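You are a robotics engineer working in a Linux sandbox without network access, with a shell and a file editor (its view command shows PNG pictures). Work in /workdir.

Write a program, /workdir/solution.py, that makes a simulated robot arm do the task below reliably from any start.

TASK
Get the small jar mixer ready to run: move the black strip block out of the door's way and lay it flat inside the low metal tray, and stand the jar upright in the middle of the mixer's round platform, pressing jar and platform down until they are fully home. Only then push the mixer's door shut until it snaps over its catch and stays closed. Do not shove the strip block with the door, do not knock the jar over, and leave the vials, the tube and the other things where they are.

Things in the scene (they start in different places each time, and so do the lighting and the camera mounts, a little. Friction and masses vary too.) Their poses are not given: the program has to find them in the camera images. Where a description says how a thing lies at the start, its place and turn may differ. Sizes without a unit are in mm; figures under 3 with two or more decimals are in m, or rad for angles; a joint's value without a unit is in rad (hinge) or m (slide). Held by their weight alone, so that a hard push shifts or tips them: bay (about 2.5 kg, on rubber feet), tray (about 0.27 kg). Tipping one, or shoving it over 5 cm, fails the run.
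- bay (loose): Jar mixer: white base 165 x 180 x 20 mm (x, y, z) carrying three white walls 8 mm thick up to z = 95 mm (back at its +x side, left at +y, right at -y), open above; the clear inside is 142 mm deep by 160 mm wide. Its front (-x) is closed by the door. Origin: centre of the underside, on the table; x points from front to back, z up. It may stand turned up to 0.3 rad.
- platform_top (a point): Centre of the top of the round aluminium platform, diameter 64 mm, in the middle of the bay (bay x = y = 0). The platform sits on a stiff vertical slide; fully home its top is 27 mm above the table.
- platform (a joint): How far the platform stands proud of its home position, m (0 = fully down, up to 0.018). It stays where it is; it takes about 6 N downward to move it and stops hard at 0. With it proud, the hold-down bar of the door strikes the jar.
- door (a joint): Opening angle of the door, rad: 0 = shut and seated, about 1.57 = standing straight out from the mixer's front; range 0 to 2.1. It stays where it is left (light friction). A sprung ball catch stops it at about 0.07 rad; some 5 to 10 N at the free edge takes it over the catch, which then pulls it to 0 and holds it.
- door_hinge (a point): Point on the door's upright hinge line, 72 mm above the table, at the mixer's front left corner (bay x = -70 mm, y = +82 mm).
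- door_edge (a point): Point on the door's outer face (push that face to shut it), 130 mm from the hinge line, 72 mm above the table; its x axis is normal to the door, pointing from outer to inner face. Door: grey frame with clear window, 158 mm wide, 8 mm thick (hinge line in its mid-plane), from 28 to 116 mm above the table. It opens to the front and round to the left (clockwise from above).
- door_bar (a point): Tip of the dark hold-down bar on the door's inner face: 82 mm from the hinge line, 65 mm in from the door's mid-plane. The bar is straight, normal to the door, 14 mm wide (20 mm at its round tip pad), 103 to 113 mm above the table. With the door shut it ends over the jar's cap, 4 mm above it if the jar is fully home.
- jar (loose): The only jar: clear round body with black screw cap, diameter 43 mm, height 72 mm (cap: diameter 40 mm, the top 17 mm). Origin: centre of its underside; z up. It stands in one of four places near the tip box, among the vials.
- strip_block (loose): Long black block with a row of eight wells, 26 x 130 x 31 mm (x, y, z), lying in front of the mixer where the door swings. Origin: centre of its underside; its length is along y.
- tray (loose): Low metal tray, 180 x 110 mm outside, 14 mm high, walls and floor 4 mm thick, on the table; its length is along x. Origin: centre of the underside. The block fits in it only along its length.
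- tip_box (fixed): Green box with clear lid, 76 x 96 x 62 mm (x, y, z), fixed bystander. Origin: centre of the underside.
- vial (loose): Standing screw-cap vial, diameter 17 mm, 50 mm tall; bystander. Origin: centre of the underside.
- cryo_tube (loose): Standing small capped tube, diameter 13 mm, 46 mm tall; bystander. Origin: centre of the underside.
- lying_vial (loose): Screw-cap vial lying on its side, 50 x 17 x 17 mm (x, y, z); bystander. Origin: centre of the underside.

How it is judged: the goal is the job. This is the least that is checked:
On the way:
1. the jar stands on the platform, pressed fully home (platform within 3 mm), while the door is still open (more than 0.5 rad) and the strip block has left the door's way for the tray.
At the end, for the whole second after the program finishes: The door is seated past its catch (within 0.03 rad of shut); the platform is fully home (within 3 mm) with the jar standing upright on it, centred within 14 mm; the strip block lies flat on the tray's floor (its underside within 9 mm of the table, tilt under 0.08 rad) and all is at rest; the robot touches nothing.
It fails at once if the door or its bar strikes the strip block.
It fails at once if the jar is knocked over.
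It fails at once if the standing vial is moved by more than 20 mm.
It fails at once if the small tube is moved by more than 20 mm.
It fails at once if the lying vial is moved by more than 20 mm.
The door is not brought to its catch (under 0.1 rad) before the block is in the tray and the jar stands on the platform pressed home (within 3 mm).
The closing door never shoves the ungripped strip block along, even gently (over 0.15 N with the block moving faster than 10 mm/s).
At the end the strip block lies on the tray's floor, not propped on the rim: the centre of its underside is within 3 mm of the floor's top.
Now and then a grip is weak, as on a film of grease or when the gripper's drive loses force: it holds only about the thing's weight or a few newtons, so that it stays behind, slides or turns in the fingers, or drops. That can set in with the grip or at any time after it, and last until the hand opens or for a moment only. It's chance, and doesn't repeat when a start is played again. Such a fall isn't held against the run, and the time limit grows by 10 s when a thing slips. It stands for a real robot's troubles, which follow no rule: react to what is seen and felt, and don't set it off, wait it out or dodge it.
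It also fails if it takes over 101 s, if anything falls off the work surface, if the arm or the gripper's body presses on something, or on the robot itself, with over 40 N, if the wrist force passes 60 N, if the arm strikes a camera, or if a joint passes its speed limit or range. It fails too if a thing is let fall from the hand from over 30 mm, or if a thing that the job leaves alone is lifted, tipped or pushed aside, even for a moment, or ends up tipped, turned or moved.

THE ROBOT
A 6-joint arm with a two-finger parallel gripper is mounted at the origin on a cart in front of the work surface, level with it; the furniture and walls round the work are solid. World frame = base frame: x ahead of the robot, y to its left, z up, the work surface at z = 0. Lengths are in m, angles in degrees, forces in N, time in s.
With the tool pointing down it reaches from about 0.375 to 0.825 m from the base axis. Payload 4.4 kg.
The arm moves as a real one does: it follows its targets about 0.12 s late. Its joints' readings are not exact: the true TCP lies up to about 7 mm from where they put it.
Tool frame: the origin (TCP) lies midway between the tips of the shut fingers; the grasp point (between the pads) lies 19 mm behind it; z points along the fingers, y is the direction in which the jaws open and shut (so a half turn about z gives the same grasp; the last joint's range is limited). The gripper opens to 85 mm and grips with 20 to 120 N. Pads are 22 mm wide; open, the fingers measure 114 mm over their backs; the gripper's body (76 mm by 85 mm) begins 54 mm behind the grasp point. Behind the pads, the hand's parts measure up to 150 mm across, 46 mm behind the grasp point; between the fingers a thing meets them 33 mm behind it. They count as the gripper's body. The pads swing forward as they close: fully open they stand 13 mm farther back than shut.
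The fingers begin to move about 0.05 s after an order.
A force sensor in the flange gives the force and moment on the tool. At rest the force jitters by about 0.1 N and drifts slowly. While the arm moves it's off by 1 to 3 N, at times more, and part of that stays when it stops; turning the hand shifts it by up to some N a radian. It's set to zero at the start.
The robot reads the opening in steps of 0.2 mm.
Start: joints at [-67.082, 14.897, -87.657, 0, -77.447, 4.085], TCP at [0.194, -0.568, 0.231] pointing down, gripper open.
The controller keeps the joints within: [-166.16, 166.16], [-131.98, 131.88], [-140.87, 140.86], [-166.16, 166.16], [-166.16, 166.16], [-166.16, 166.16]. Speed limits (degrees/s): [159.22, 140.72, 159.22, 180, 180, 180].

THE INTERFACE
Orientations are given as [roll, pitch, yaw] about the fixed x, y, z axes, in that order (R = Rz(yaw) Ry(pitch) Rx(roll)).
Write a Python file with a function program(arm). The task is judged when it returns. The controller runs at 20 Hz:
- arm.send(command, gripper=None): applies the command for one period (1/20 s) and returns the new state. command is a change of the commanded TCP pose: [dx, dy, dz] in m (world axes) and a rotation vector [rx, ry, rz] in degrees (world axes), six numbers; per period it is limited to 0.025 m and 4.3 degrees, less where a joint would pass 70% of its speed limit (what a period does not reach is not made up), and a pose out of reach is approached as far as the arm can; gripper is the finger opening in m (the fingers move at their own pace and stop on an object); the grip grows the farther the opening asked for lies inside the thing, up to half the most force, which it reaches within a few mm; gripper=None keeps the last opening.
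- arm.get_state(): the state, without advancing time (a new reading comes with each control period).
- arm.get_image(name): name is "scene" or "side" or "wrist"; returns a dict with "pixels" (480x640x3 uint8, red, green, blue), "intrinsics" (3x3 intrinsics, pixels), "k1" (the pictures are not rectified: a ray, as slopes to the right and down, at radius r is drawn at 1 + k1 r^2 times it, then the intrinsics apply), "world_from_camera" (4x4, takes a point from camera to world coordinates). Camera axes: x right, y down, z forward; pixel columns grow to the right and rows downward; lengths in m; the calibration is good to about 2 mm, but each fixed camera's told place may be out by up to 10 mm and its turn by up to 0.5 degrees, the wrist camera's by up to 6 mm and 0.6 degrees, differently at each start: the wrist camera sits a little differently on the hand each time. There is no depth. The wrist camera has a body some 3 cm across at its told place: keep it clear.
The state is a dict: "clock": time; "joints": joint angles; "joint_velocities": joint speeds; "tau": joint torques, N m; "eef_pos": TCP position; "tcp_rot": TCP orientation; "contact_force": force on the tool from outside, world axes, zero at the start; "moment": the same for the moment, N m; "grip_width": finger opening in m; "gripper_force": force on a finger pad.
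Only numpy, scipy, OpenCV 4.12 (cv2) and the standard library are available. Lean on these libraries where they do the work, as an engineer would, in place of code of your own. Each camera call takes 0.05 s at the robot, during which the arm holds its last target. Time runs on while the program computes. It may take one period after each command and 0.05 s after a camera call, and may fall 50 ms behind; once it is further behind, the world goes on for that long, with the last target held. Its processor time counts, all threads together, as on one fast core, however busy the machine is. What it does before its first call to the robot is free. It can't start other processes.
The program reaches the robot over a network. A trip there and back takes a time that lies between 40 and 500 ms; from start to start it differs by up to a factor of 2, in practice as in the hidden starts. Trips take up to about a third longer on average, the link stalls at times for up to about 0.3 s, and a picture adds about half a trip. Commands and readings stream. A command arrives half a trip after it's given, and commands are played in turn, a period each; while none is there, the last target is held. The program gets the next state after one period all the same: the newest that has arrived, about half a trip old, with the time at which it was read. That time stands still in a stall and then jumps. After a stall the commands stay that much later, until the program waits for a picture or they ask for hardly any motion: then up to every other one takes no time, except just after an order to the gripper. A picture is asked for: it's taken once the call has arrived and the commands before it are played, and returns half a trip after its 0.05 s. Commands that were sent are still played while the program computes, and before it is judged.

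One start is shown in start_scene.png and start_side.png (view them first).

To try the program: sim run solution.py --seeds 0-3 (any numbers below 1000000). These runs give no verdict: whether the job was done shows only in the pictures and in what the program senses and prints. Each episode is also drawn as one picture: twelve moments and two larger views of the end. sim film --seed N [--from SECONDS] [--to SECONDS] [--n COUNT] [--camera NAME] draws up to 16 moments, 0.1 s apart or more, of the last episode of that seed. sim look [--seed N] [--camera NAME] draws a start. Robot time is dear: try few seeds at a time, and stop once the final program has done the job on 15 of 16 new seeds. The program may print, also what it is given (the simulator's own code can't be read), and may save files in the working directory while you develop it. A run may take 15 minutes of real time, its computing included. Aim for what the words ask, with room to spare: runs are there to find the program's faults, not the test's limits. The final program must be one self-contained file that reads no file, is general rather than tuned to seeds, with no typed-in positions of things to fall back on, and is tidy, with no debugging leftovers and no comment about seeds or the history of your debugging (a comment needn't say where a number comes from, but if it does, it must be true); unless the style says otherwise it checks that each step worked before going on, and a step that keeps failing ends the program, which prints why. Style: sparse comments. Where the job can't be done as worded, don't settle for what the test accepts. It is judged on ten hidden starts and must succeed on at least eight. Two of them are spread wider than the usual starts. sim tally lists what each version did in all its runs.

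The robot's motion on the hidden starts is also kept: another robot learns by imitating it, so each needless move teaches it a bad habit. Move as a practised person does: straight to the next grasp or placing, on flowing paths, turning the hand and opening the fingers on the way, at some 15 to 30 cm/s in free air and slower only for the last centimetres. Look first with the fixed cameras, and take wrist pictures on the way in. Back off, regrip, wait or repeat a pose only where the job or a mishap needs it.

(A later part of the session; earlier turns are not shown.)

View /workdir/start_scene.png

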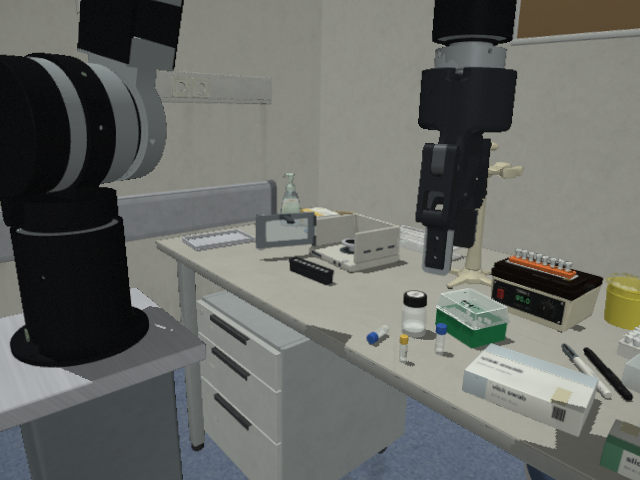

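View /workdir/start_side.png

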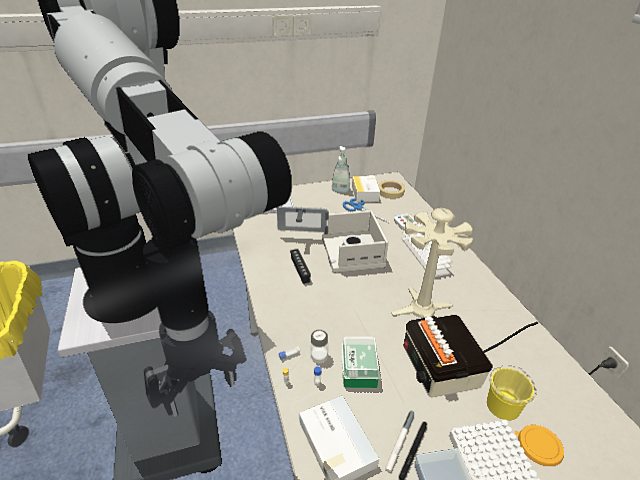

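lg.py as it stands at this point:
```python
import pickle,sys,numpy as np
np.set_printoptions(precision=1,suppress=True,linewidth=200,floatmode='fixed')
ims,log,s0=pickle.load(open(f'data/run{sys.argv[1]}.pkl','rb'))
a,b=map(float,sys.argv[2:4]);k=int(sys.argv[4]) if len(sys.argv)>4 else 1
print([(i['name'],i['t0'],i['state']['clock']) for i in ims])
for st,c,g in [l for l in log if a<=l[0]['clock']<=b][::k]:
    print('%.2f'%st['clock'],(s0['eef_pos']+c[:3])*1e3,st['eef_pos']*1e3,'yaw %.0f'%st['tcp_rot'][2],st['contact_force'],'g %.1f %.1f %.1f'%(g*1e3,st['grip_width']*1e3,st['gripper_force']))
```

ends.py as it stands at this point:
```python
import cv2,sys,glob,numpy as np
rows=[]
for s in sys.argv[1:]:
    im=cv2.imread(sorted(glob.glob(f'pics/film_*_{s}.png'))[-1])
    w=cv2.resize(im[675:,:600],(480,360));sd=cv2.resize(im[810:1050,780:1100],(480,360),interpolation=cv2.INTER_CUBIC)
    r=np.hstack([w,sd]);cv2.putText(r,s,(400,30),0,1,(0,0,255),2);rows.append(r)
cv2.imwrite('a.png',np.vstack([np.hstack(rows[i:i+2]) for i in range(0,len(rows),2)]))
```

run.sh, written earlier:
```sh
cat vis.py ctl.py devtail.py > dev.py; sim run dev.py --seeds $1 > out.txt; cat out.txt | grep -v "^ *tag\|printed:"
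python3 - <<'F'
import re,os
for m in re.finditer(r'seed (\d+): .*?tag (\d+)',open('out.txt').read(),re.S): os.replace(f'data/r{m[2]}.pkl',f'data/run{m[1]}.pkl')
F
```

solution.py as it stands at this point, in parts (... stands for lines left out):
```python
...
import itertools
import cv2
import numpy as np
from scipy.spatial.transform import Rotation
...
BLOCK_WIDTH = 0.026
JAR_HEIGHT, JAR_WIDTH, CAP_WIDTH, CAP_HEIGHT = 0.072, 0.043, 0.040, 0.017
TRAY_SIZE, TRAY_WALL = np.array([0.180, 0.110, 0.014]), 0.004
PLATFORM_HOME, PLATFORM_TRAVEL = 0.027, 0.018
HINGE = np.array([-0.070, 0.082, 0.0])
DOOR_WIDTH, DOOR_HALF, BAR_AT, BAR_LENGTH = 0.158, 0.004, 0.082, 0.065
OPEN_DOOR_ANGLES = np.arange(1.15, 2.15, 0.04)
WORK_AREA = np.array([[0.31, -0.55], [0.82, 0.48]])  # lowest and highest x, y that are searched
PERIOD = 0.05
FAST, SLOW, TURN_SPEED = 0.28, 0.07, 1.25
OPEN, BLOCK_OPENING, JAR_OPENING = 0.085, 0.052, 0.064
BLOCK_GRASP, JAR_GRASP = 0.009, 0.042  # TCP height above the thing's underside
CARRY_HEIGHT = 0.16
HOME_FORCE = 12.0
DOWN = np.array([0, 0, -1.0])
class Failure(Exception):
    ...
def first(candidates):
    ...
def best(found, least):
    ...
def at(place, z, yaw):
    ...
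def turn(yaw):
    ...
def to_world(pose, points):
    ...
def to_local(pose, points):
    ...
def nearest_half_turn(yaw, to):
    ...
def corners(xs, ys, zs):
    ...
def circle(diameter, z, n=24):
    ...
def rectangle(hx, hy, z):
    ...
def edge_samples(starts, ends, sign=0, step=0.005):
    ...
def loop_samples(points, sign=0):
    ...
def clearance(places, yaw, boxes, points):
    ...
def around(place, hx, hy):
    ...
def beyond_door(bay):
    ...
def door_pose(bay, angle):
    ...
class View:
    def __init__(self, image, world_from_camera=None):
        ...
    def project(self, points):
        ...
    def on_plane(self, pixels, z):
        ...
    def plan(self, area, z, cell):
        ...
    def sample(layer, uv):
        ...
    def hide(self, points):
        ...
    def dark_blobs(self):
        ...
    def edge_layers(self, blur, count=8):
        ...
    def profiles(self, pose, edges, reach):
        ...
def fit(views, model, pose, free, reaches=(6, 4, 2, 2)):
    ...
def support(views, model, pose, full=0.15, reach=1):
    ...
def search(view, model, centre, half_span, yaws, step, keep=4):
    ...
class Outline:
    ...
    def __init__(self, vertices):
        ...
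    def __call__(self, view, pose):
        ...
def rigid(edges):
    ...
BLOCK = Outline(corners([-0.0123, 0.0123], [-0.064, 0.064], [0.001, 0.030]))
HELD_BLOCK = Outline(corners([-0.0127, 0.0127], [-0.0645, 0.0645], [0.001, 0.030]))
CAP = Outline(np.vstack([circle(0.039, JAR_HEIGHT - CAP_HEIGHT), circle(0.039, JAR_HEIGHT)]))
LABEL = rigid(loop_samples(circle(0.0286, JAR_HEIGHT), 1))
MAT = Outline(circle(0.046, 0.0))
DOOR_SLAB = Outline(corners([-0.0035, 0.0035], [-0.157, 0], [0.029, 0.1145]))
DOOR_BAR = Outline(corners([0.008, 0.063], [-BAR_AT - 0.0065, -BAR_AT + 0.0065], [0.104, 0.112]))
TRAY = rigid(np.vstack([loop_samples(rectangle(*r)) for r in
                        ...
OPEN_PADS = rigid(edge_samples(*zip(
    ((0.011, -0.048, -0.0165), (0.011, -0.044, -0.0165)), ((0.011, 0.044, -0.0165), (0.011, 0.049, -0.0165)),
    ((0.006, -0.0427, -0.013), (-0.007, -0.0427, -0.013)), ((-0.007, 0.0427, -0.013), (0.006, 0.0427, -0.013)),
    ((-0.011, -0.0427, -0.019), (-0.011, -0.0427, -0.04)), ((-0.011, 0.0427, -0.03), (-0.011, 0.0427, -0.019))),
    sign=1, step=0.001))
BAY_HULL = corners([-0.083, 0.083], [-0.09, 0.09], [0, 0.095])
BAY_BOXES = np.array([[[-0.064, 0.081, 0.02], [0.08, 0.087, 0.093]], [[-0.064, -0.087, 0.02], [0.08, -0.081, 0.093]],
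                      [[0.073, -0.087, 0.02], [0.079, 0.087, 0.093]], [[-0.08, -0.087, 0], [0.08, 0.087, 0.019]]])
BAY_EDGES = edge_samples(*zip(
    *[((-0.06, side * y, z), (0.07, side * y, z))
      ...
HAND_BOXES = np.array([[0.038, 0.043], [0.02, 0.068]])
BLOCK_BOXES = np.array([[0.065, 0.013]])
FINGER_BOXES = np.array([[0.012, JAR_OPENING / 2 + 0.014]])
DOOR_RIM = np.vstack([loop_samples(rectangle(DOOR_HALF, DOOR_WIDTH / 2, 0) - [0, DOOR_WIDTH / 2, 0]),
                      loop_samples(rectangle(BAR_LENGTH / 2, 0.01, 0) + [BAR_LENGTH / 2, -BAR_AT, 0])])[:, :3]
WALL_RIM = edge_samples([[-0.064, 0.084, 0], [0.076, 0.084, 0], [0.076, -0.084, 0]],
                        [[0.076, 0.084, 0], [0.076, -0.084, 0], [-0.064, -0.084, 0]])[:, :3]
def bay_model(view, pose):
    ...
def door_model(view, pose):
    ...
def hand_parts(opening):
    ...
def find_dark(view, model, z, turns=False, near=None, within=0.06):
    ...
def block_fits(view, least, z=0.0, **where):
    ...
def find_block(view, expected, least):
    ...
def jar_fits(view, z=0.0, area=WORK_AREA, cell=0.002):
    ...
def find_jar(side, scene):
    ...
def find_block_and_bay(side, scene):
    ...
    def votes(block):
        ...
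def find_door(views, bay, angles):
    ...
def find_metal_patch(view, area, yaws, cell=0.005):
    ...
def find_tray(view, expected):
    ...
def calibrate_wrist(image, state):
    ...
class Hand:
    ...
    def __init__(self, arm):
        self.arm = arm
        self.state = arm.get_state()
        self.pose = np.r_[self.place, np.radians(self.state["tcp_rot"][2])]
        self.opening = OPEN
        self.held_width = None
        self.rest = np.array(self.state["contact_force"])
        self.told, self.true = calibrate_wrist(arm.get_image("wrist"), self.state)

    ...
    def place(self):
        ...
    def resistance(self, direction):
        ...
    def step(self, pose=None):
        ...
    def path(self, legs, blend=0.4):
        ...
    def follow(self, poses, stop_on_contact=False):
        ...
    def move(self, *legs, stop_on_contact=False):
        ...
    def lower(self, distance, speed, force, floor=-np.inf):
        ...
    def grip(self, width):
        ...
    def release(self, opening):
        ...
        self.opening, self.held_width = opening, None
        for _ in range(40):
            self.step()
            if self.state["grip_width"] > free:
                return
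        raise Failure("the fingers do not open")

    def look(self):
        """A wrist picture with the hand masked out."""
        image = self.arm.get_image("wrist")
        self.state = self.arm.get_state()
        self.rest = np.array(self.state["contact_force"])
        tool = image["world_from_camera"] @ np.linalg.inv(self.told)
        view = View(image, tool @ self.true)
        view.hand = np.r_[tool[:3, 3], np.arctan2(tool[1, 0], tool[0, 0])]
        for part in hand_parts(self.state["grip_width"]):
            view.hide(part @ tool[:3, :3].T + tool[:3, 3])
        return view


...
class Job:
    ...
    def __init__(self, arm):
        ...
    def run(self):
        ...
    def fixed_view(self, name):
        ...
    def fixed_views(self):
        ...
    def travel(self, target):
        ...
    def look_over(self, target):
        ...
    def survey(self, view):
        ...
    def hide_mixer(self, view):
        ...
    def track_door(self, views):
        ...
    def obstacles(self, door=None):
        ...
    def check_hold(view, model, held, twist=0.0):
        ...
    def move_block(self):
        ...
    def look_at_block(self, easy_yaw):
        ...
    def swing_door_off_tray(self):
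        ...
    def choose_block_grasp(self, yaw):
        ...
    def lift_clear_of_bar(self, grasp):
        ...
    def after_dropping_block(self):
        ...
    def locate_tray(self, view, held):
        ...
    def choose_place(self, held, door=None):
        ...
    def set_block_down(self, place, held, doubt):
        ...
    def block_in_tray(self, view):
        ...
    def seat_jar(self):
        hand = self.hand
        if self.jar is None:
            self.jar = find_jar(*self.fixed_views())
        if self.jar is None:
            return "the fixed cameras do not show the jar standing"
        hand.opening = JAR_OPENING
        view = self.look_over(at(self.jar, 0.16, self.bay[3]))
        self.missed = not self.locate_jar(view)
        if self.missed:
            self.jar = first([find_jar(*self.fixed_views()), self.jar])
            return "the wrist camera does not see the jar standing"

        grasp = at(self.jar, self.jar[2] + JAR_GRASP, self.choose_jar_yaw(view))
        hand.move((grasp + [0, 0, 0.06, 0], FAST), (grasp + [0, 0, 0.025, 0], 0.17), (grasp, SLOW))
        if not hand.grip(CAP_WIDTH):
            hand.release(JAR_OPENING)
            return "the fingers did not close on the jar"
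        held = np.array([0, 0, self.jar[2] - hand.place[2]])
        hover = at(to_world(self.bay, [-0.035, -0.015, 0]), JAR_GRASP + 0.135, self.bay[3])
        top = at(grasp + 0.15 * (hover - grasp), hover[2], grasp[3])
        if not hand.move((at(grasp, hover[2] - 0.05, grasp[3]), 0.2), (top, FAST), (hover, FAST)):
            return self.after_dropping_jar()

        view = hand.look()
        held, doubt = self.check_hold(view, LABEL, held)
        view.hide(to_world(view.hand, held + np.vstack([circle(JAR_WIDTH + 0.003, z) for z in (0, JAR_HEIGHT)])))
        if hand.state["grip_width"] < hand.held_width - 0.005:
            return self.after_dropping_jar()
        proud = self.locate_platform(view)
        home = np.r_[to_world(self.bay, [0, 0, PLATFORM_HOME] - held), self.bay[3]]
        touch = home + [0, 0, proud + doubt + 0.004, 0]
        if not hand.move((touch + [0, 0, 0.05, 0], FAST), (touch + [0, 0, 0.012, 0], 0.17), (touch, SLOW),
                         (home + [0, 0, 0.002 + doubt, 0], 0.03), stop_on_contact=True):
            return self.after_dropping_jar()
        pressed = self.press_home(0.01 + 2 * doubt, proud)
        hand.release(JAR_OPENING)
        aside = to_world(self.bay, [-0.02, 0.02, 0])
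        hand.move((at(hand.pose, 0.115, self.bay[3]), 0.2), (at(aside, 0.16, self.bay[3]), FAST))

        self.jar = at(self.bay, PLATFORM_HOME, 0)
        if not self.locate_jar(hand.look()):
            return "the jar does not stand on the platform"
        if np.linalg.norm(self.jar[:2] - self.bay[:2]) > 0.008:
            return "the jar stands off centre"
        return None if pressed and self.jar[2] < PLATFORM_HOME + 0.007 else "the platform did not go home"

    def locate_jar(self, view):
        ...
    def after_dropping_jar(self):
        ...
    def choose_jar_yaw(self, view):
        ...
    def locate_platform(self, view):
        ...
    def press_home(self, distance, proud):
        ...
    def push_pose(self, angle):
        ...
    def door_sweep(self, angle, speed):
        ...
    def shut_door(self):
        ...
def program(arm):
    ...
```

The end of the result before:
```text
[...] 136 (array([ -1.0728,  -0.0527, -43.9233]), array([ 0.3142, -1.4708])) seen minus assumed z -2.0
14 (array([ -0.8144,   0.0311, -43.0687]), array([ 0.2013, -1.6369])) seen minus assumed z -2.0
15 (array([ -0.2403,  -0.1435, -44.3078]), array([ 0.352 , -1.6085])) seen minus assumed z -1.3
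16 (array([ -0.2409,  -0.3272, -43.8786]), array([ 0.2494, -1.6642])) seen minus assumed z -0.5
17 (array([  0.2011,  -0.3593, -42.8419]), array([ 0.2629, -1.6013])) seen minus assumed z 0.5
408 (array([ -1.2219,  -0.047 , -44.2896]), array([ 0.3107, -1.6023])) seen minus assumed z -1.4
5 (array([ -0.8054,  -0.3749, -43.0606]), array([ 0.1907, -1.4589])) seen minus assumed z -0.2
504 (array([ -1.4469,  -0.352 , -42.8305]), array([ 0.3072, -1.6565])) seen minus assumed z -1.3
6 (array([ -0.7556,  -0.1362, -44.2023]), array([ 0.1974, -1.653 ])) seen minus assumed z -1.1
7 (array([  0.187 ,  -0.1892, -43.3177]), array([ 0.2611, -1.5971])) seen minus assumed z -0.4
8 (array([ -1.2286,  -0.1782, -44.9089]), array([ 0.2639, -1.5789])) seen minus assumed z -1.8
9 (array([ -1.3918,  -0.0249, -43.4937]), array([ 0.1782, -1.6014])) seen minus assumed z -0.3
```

```bash
cd /workdir && python3 - <<'E'
s=open('solution.py').read()
def rep(a,b):
    global s
    assert s.count(a)==1,a
    s=s.replace(a,b)
i,j=s.index('        home = np.r_[to_world(self.bay, [0, 0, PLATFORM_HOME] - held)'),s.index('        hand.release(JAR_OPENING)\n        aside')
s=s[:i]+'''        touch = np.r_[to_world(self.bay, [0, 0, PLATFORM_HOME + proud + doubt + 0.001] - held), self.bay[3]]
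        if not hand.move((touch + [0, 0, 0.05, 0], FAST), (touch + [0, 0, 0.015, 0], 0.17), (touch, SLOW), stop_on_contact=True):
            return self.after_dropping_jar()

        # A jar that slid on the way down would meet the hard stop early; resting on the platform it slides no lower.
        held, late_doubt = self.check_hold(hand.look(tare=False), LABEL, held)
        doubt = max(doubt, late_doubt)
        if not hand.move((at(touch, PLATFORM_HOME - held[2] + 0.003 + doubt, touch[3]), 0.035), stop_on_contact=True):
            return self.after_dropping_jar()
        pressed = self.press_home(0.011 + 2 * doubt, proud)
'''+s[j:]
rep('''    def look(self):
        """A wrist picture with the hand masked out."""''','''    def look(self, tare=True):
        """A wrist picture with the hand masked out; the pause also serves to zero the force."""''')
rep('''        self.rest = np.array(self.state["contact_force"])
        tool =''','''        if tare:
            self.rest = np.array(self.state["contact_force"])
        tool =''')
rep('''        if not hand.move((touch + [0, 0, 0.05, 0], FAST), (touch + [0, 0, 0.015, 0], 0.17), (touch, SLOW), stop_on_contact=True):
''','''        if not hand.move((touch + [0, 0, 0.05, 0], FAST), (touch + [0, 0, 0.015, 0], 0.17), (touch, SLOW),
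                         stop_on_contact=True):
''')
open('solution.py','w').write(s)
E
cat > ex.py <<'E'
def _c2(v,m,h,*a):
    r=_ch(v,m,h,*a);print('. hold',h,r);return r
Job.check_hold=staticmethod(_c2)
E
bash run.sh 504 ex.py; python3 lg.py 504 19.3 24 2
```

```text
seed 504: ran (31.24 s, 0.66 s of it while the program computed)
  peaks : {'wrist_N': 26.4, 'joint_speed': 0.27}
    . survey (([0.7203, 0.0359, 0.    , 0.1253]), (1.81), 0.81, ([0.515 , 0.2709, 0.    , 0.3   ]))
    . hold [ 0.     -0.     -0.0108] (([-0.0016, -0.0004, -0.0108]), 0.0)
    . locate_tray (([0.5187, 0.2755, 0.    , 0.0383]), (1.86), 0.68, (0.07))
    . block_in_tray [0.0017 0.0018 0.004 ]
    . hold [ 0.      0.     -0.0416] (([-0.0005, -0.0005, -0.0416]), 0.0)
    . hold [-0.0005 -0.0005 -0.0416] (([-0.0004, -0.0005, -0.0416]), 0.0)
    . seat_jar [ 0.0012 -0.0002  0.0286]
    . shut_door ((-0.001), ([0.0006, 0.0006, 0.0286]))
    Done: block in the tray, jar pressed home, door shut.
seed 504 drawn, picture: /workdir/pics/film_79_504.png
1 run
[('wrist', 0.0, 0.1583), ('side', 0.1583, 0.35), ('scene', 0.35, 0.525), ('wrist', 3.4917, 3.7333), ('wrist', 8.025, 8.2667), ('wrist', 11.75, 12.0), ('wrist', 14.75, 14.9917), ('wrist', 19.05, 19.2833), ('wrist', 20.3417, 20.6333), ('wrist', 23.95, 24.1833), ('wrist', 29.5917, 29.8417)]
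19.32 [687.6  16.8 176.8] [687.3  15.1 177.5] yaw 7 [-1.6  0.5 -1.0] g 27.5 38.8 60.1
19.42 [690.1  18.3 173.6] [687.2  15.1 177.5] yaw 7 [-1.3  0.7 -0.9] g 27.5 38.8 60.1
19.54 [697.9  23.3 163.3] [687.2  15.1 177.6] yaw 7 [-1.1  0.7 -0.4] g 27.5 38.8 60.1
19.56 [709.2  30.4 146.3] [687.2  15.1 177.6] yaw 7 [-1.2  0.5 -0.6] g 27.5 38.8 60.1
19.74 [717.4  35.6 127.7] [693.0  20.1 174.1] yaw 7 [-1.8  0.6 -0.3] g 27.5 38.8 60.1
19.84 [720.1  37.4 111.3] [698.5  23.5 165.2] yaw 7 [-2.4 -0.4 -0.8] g 27.5 38.8 60.1
19.93 [720.4  37.5  98.8] [704.7  27.5 154.0] yaw 7 [-0.9 -0.7  0.1] g 27.5 38.8 60.1
20.02 [720.4  37.5  90.6] [713.6  33.0 138.5] yaw 7 [-0.8  1.8  0.6] g 27.5 38.8 60.1
20.13 [720.4  37.5  86.2] [719.4  37.0 115.2] yaw 7 [-0.5  0.2 -0.0] g 27.5 38.8 60.1
20.23 [720.4  37.5  84.6] [721.6  37.7  99.5] yaw 7 [-1.7  0.9 -1.8] g 27.5 38.8 60.1
20.34 [720.4  37.5  84.3] [722.0  37.8  92.0] yaw 7 [-0.5  0.8 -1.0] g 27.5 38.8 60.1
20.75 [720.4  37.5  84.1] [721.3  37.7  86.7] yaw 7 [-2.0  0.8 -1.2] g 27.5 38.8 60.1
20.83 [720.4  37.5  83.1] [721.3  37.7  86.7] yaw 7 [-2.0  0.8 -1.1] g 27.5 38.8 60.1
20.95 [720.4  37.5  80.6] [721.4  37.7  86.7] yaw 7 [-1.4  0.5 -1.4] g 27.5 38.8 60.1
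21.06 [720.4  37.5  77.3] [722.0  37.8  86.6] yaw 7 [-1.4  1.1 -0.3] g 27.5 38.8 60.1
21.16 [720.4  37.5  74.3] [721.9  37.8  84.7] yaw 7 [-1.6  1.4  3.3] g 27.5 38.8 60.5
21.26 [720.4  37.5  72.4] [721.4  37.7  80.8] yaw 7 [-0.7  1.4  3.6] g 27.5 38.8 60.5
21.35 [720.4  37.5  71.7] [720.7  37.6  76.5] yaw 7 [-0.1  0.8  2.8] g 27.5 38.8 60.5
21.43 [720.4  37.5  71.6] [720.1  37.6  73.1] yaw 7 [-0.7  1.1  2.1] g 27.5 38.8 60.5
21.56 [720.4  37.5  71.2] [719.7  37.5  70.9] yaw 7 [-0.8  1.1  2.0] g 27.5 38.8 60.5
21.62 [720.4  37.5  70.8] [719.8  37.5  70.9] yaw 7 [-1.3  1.4  2.0] g 27.5 38.8 60.5
21.75 [720.4  37.5  70.4] [720.0  37.6  70.9] yaw 7 [-1.8  1.0  2.3] g 27.5 38.8 60.5
21.86 [720.4  37.5  70.0] [720.2  37.6  70.9] yaw 7 [-2.0  0.9  2.5] g 27.5 38.8 60.5
21.95 [720.4  37.5  69.6] [720.5  37.6  70.9] yaw 7 [-2.3  1.2  2.2] g 27.5 38.8 60.5
22.06 [720.4  37.5  69.2] [720.7  37.6  70.9] yaw 7 [-2.2  1.1  2.7] g 27.5 38.8 60.5
22.15 [720.4  37.5  68.8] [720.9  37.7  70.9] yaw 7 [-2.4  1.1  2.4] g 27.5 38.8 60.5
22.23 [720.4  37.5  68.4] [721.0  37.7  70.8] yaw 7 [-2.2  0.9  2.8] g 27.5 38.8 60.4
22.35 [720.4  37.5  68.0] [720.6  37.6  70.1] yaw 7 [-0.7  1.5  2.8] g 27.5 38.8 60.5
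22.46 [720.4  37.5  67.6] [720.6  37.6  70.0] yaw 7 [-1.2  1.4  2.0] g 27.5 38.8 60.5
22.53 [720.4  37.5  67.2] [720.7  37.6  69.8] yaw 7 [-1.4  1.2  2.1] g 27.5 38.8 60.5
22.63 [720.4  37.5  66.8] [720.6  37.6  69.0] yaw 7 [-1.3  1.2  2.4] g 27.5 38.8 60.5
22.68 [720.4  37.5  66.4] [720.6  37.6  68.6] yaw 7 [-0.9  1.6 10.8] g 27.5 38.8 61.2
22.84 [720.4  37.5  67.8] [720.8  37.6  68.3] yaw 7 [-2.2  1.7 26.5] g 27.5 38.8 62.8
22.94 [720.4  37.5  67.8] [720.9  37.6  68.3] yaw 7 [-2.8  1.5 26.6] g 64.0 38.8 62.9
23.06 [720.4  37.5  67.8] [720.8  37.7  68.1] yaw 7 [-1.1  1.3 -0.1] g 64.0 41.1 0.0
23.15 [720.4  37.5  68.0] [720.8  37.7  68.1] yaw 7 [-1.3  1.0  0.6] g 64.0 54.4 0.0
23.26 [720.4  37.5  71.1] [720.8  37.7  68.1] yaw 7 [-1.5  1.3  0.1] g 64.0 64.0 0.0
23.35 [720.4  37.5  81.1] [720.8  37.6  68.1] yaw 7 [-1.3  1.4 -0.1] g 64.0 64.0 0.0
23.44 [719.4  38.3  98.3] [720.8  37.6  68.1] yaw 7 [-1.4  1.4  0.1] g 64.0 64.0 0.0
23.56 [715.0  41.4 119.4] [716.9  37.2  68.9] yaw 7 [-0.8  1.2 -0.4] g 64.0 64.0 0.0
23.66 [707.4  47.0 139.7] [711.9  36.7  77.6] yaw 7 [-1.8  0.2 -1.2] g 64.0 64.0 0.0
23.75 [700.7  51.9 153.7] [711.6  36.6  97.7] yaw 7 [-1.0  1.5 -1.3] g 64.0 64.0 0.0
23.85 [697.9  53.9 159.2] [711.8  39.2 126.8] yaw 7 [-2.0  0.2  0.2] g 64.0 64.0 0.0
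23.95 [697.5  54.2 160.0] [710.9  45.3 154.7] yaw 7 [-1.1  0.8  1.5] g 64.0 64.0 0.0
```

```bash
cd /workdir && sim run solution.py --seeds 600-605 | grep -v "printed:\|drawn"; python3 ends.py 600 601 602 603 604 605
```

View /workdir/a.png

```text
seed 600: ran (31.3 s, 0.58 s of it while the program computed)
  peaks (forces smoothed over 0.04 s; joint_speed as a share of its limit): {'wrist_N': 24.54, 'joint_speed': 0.29}
    Done: block in the tray, jar pressed home, door shut.
seed 601: ran (32.27 s, 0.67 s of it while the program computed)
  peaks (forces smoothed over 0.04 s; joint_speed as a share of its limit): {'wrist_N': 20.48, 'joint_speed': 0.32}
    Done: block in the tray, jar pressed home, door shut.
seed 602: ran (30.91 s, 0.79 s of it while the program computed)
  peaks (forces smoothed over 0.04 s; joint_speed as a share of its limit): {'wrist_N': 25.66, 'joint_speed': 0.3}
    Done: block in the tray, jar pressed home, door shut.
seed 603: ran (32.27 s, 0.68 s of it while the program computed)
  peaks (forces smoothed over 0.04 s; joint_speed as a share of its limit): {'wrist_N': 25.93, 'joint_speed': 0.31}
    Done: block in the tray, jar pressed home, door shut.
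seed 604: ran (35.38 s, 0.73 s of it while the program computed)
  peaks (forces smoothed over 0.04 s; joint_speed as a share of its limit): {'wrist_N': 20.6, 'joint_speed': 0.3}
    Done: block in the tray, jar pressed home, door shut.
seed 605: ran (31.3 s, 0.6 s of it while the program computed)
  peaks (forces smoothed over 0.04 s; joint_speed as a share of its limit): {'wrist_N': 21.58, 'joint_speed': 0.37}
    Done: block in the tray, jar pressed home, door shut.
6 run
```

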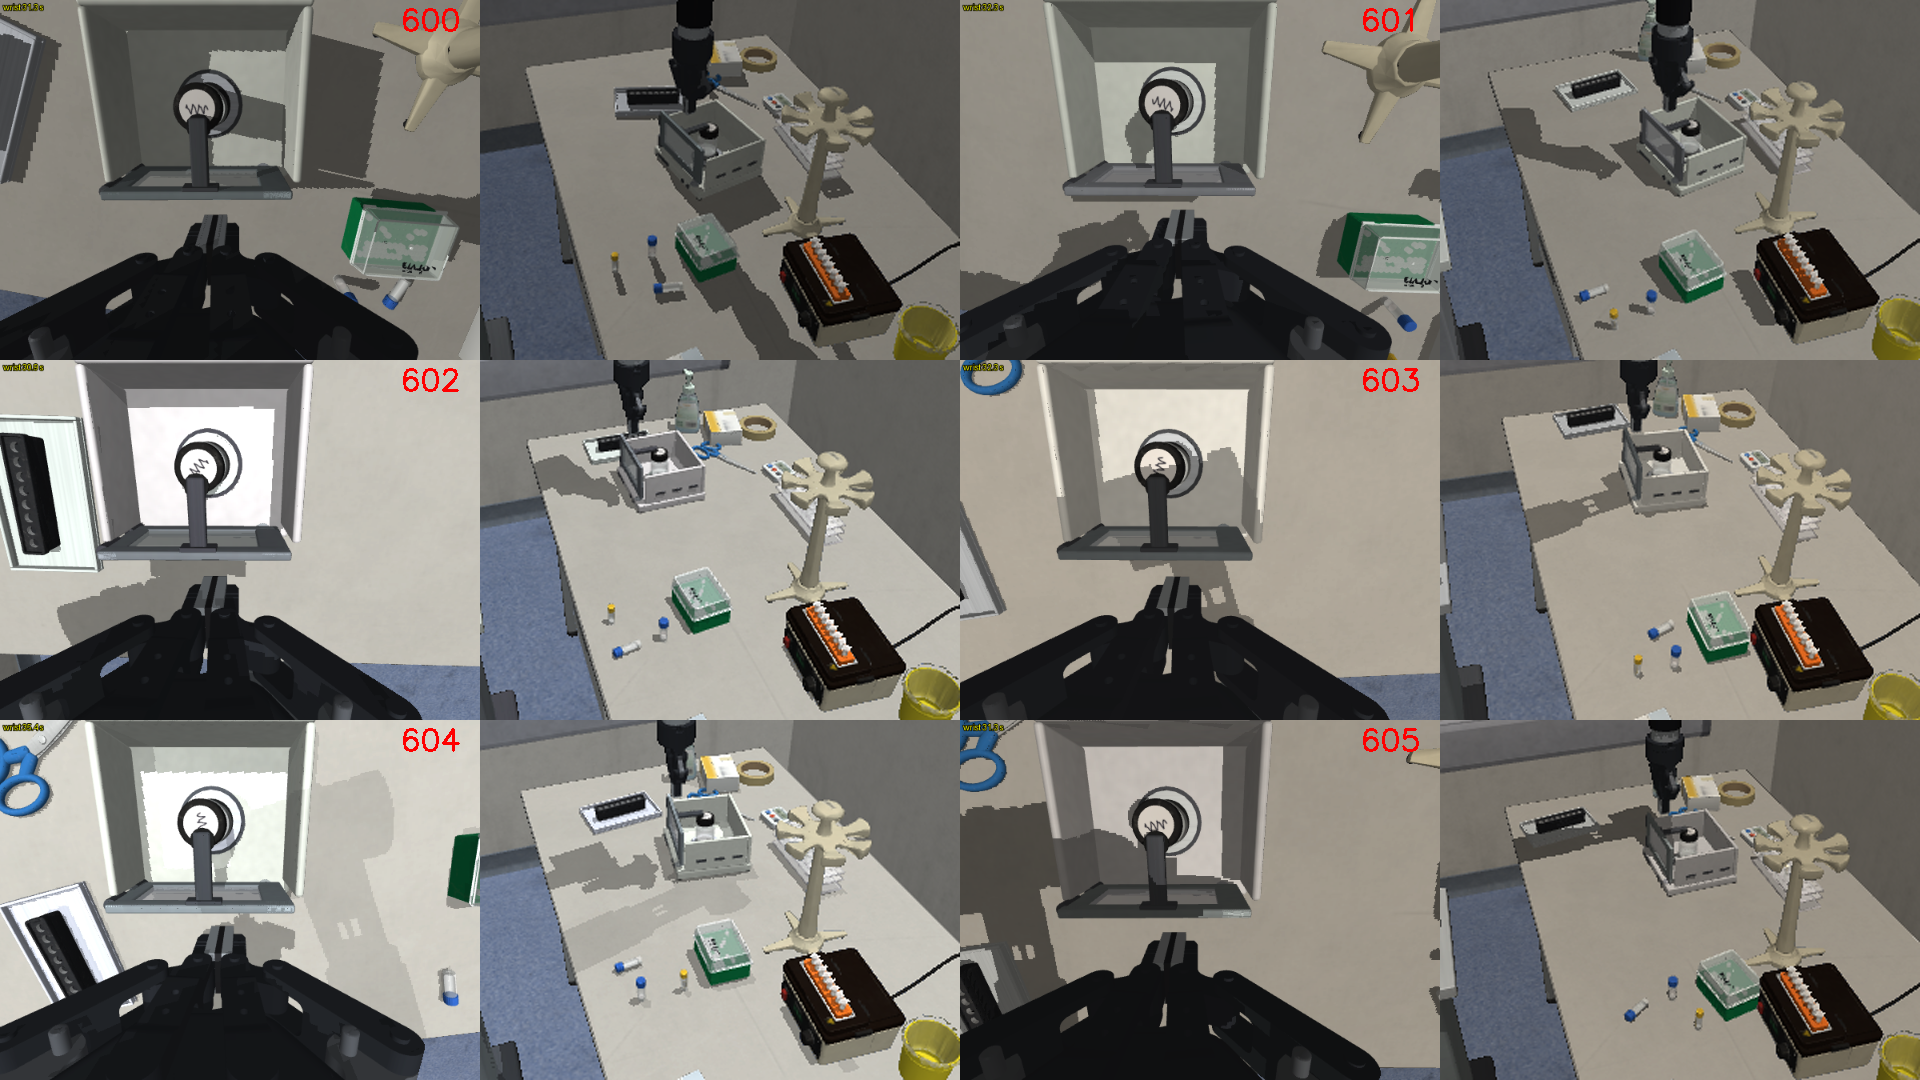

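```bash
cd /workdir && sim run solution.py --seeds 606-611 | grep -v "printed:\|drawn"; python3 ends.py 606 607 608 609 610 611
```

View /workdir/a.png

```text
seed 606: ran (31.97 s, 0.53 s of it while the program computed)
  peaks (forces smoothed over 0.04 s; joint_speed as a share of its limit): {'wrist_N': 24.0, 'joint_speed': 0.26}
    Done: block in the tray, jar pressed home, door shut.
seed 607: ran (29.93 s, 0.57 s of it while the program computed)
  peaks (forces smoothed over 0.04 s; joint_speed as a share of its limit): {'wrist_N': 26.07, 'joint_speed': 0.42}
    Done: block in the tray, jar pressed home, door shut.
seed 608: ran (30.96 s, 0.65 s of it while the program computed)
  peaks (forces smoothed over 0.04 s; joint_speed as a share of its limit): {'wrist_N': 23.64, 'joint_speed': 0.27}
    Done: block in the tray, jar pressed home, door shut.
seed 609: ran (29.33 s, 0.54 s of it while the program computed)
  peaks (forces smoothed over 0.04 s; joint_speed as a share of its limit): {'wrist_N': 22.77, 'joint_speed': 0.24}
    Done: block in the tray, jar pressed home, door shut.
seed 610: ran (34.93 s, 0.84 s of it while the program computed)
  peaks (forces smoothed over 0.04 s; joint_speed as a share of its limit): {'wrist_N': 32.24, 'joint_speed': 0.36}
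    Done: block in the tray, jar pressed home, door shut.
seed 611: ran (41.52 s, 0.63 s of it while the program computed)
  peaks (forces smoothed over 0.04 s; joint_speed as a share of its limit): {'wrist_N': 24.9, 'joint_speed': 0.33}
    Trying to stand the jar on the platform and press it home: the jar slipped from the fingers
    Done: block in the tray, jar pressed home, door shut.
6 run
```

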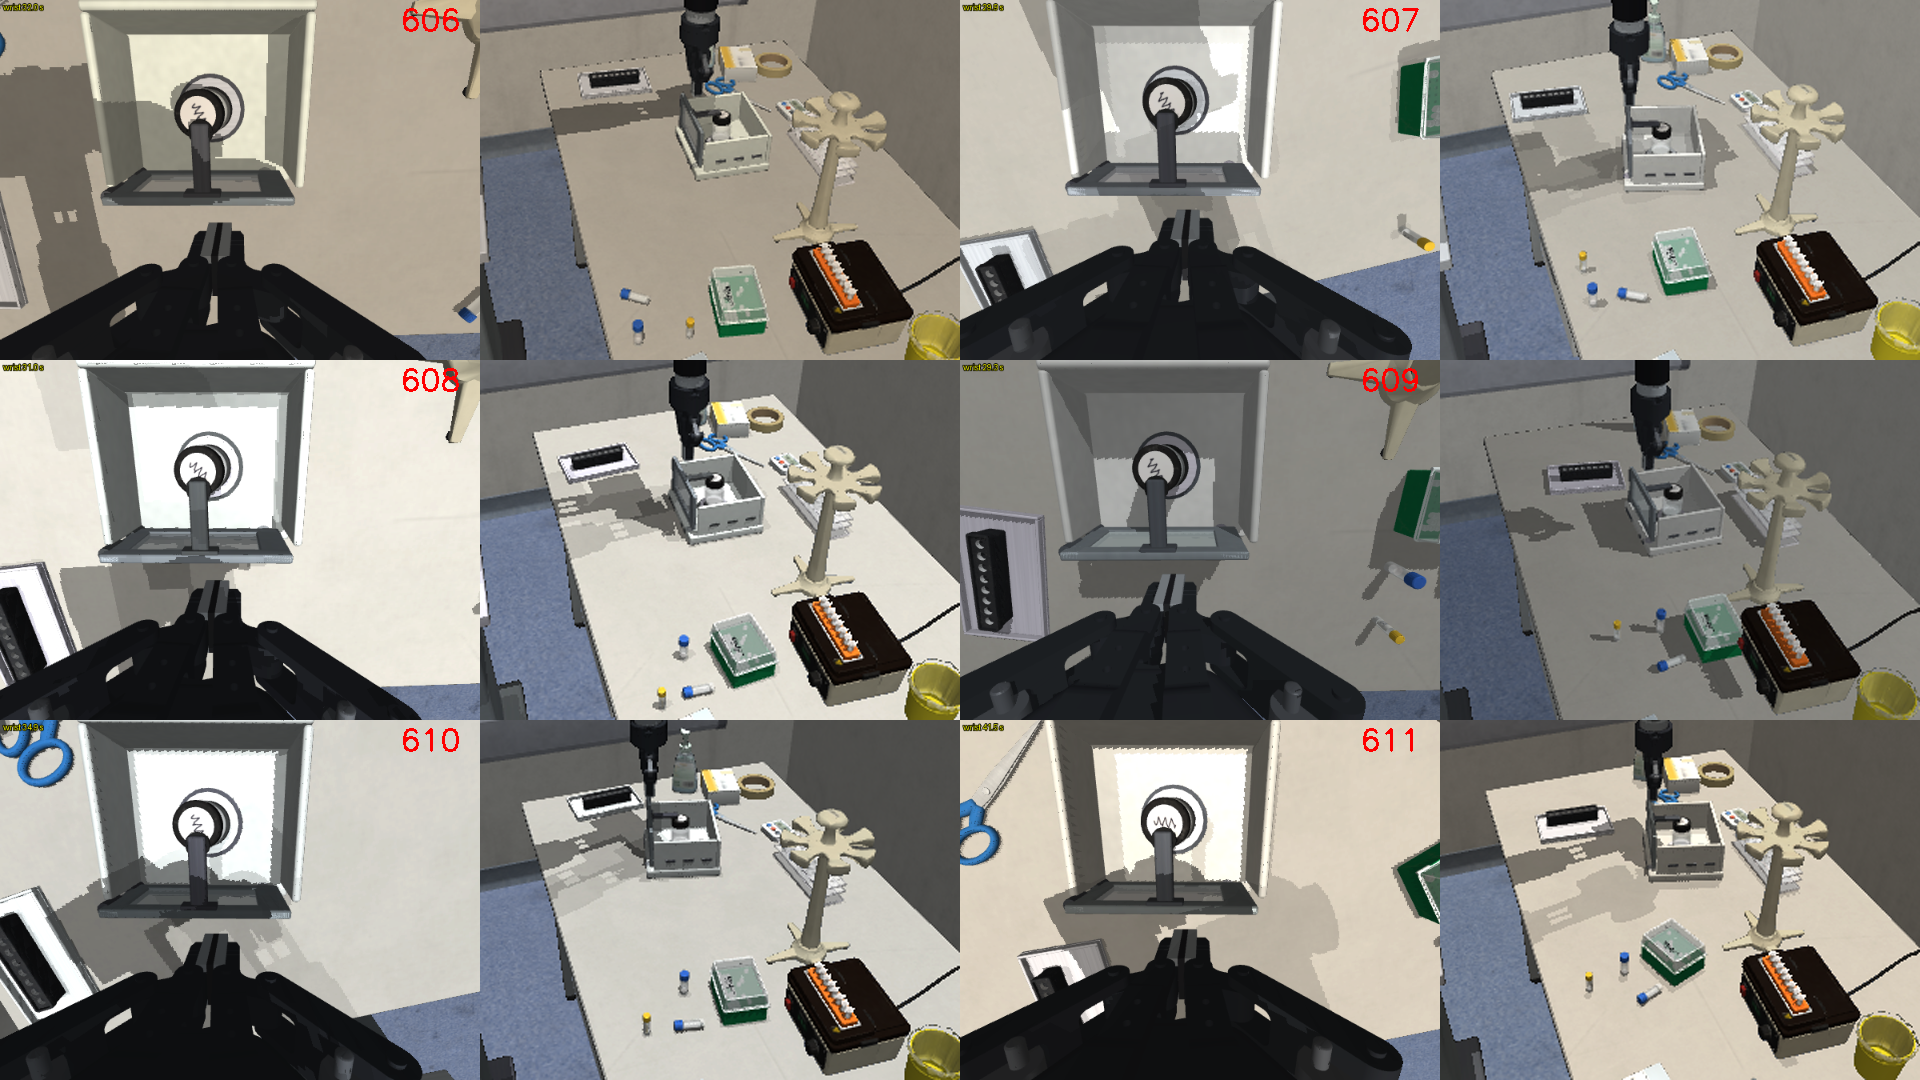

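```bash
cd /workdir && sim run solution.py --seeds 612-615 | grep -v "printed:\|drawn"; python3 ends.py 612 613 614 615; sim tally | tail -10; grep -n -i "seed\|debug\|open(\|pickle" solution.py; wc -l solution.py
```

View /workdir/a.png

```text
seed 612: ran (29.57 s, 0.52 s of it while the program computed)
  peaks (forces smoothed over 0.04 s; joint_speed as a share of its limit): {'wrist_N': 25.7, 'joint_speed': 0.3}
    Done: block in the tray, jar pressed home, door shut.
seed 613: ran (41.22 s, 0.63 s of it while the program computed)
  peaks (forces smoothed over 0.04 s; joint_speed as a share of its limit): {'wrist_N': 22.83, 'joint_speed': 0.27}
    Trying to lay the strip block in the tray: the block slipped from the fingers
    Done: block in the tray, jar pressed home, door shut.
seed 614: ran (29.17 s, 0.62 s of it while the program computed)
  peaks (forces smoothed over 0.04 s; joint_speed as a share of its limit): {'wrist_N': 40.91, 'joint_speed': 0.32}
    Done: block in the tray, jar pressed home, door shut.
seed 615: ran (31.93 s, 0.62 s of it while the program computed)
  peaks (forces smoothed over 0.04 s; joint_speed as a share of its limit): {'wrist_N': 26.51, 'joint_speed': 0.3}
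    Done: block in the tray, jar pressed home, door shut.
4 run
version 12, solution.py: 16 runs, on seeds 200-215; peak wrist force 38 N, highest fall 0 mm, largest shift of a thing to be left alone 0 mm
version 13, probe2.py: 1 runs, on seeds 215; peak wrist force 0 N, highest fall 0 mm, largest shift of a thing to be left alone 0 mm
version 14, solution.py: 6 runs, on seeds 215,300-304; peak wrist force 25 N, highest fall 0 mm, largest shift of a thing to be left alone 0 mm
version 15, dev.py: 1 runs, on seeds 301; peak wrist force 1 N, highest fall 0 mm, largest shift of a thing to be left alone 0 mm
version 16, solution.py: 12 runs, on seeds 301,400-410; peak wrist force 32 N, highest fall 0 mm, largest shift of a thing to be left alone 0 mm
version 17, dev.py: 1 runs, on seeds 408; peak wrist force 22 N, highest fall 0 mm, largest shift of a thing to be left alone 0 mm
version 18, solution.py: 6 runs, on seeds 408,500-504; peak wrist force 60 N, highest fall 0 mm, largest shift of a thing to be left alone 0 mm
version 19, dev.py: 2 runs, on seeds 408,504; peak wrist force 28 N, highest fall 0 mm, largest shift of a thing to be left alone 0 mm
version 20, dev.py: 1 runs, on seeds 504; peak wrist force 26 N, highest fall 0 mm, largest shift of a thing to be left alone 0 mm
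version 21, solution.py as it stands: 16 runs, on seeds 600-615; peak wrist force 41 N, highest fall 0 mm, largest shift of a thing to be left alone 0 mm
979 solution.py
```

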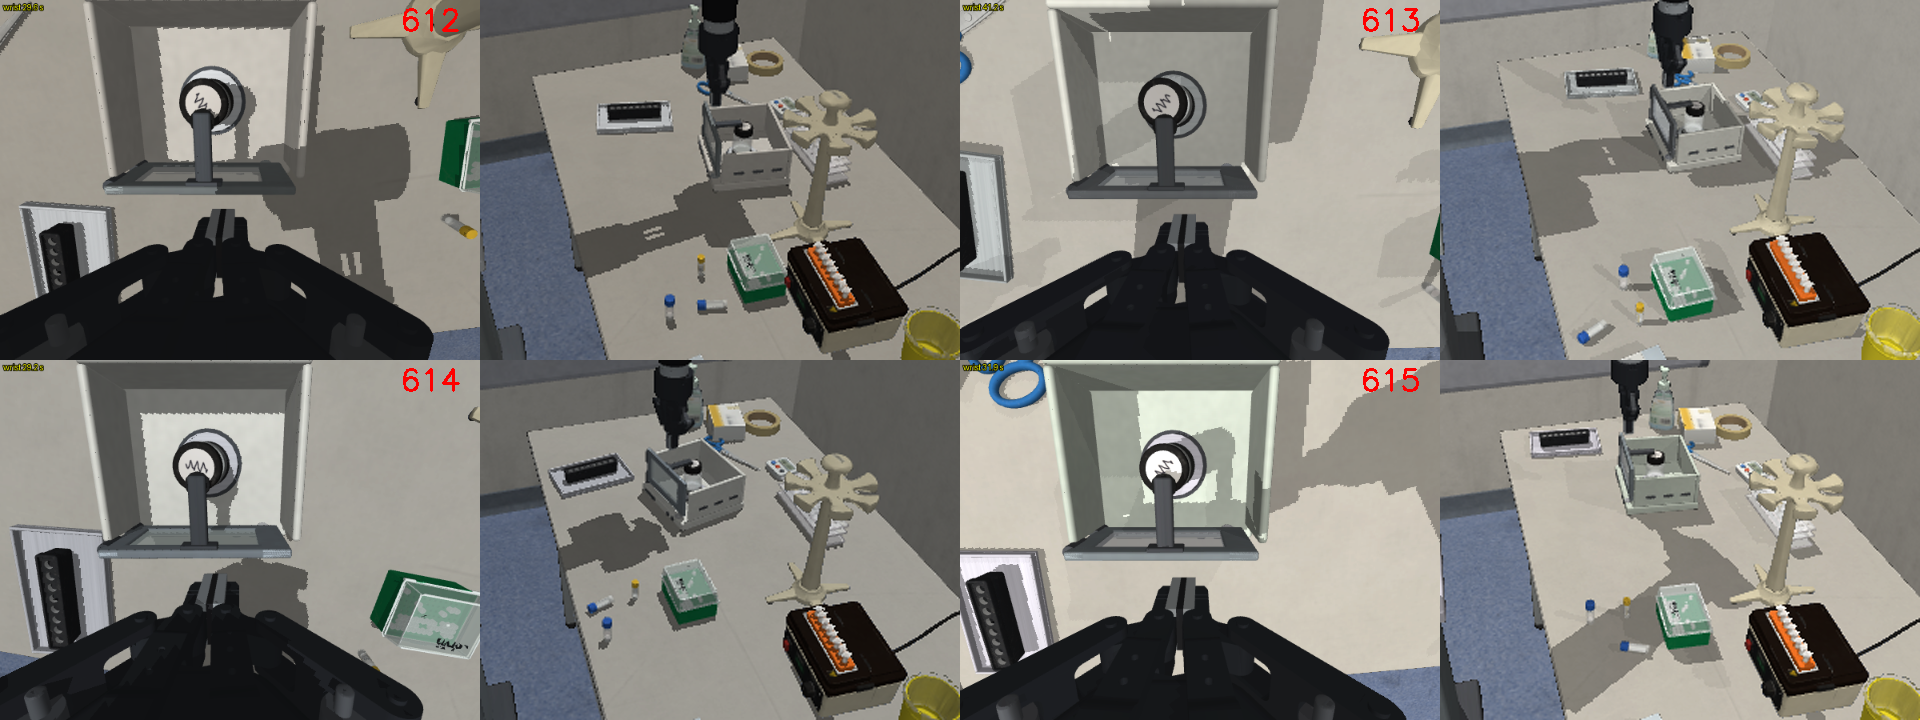

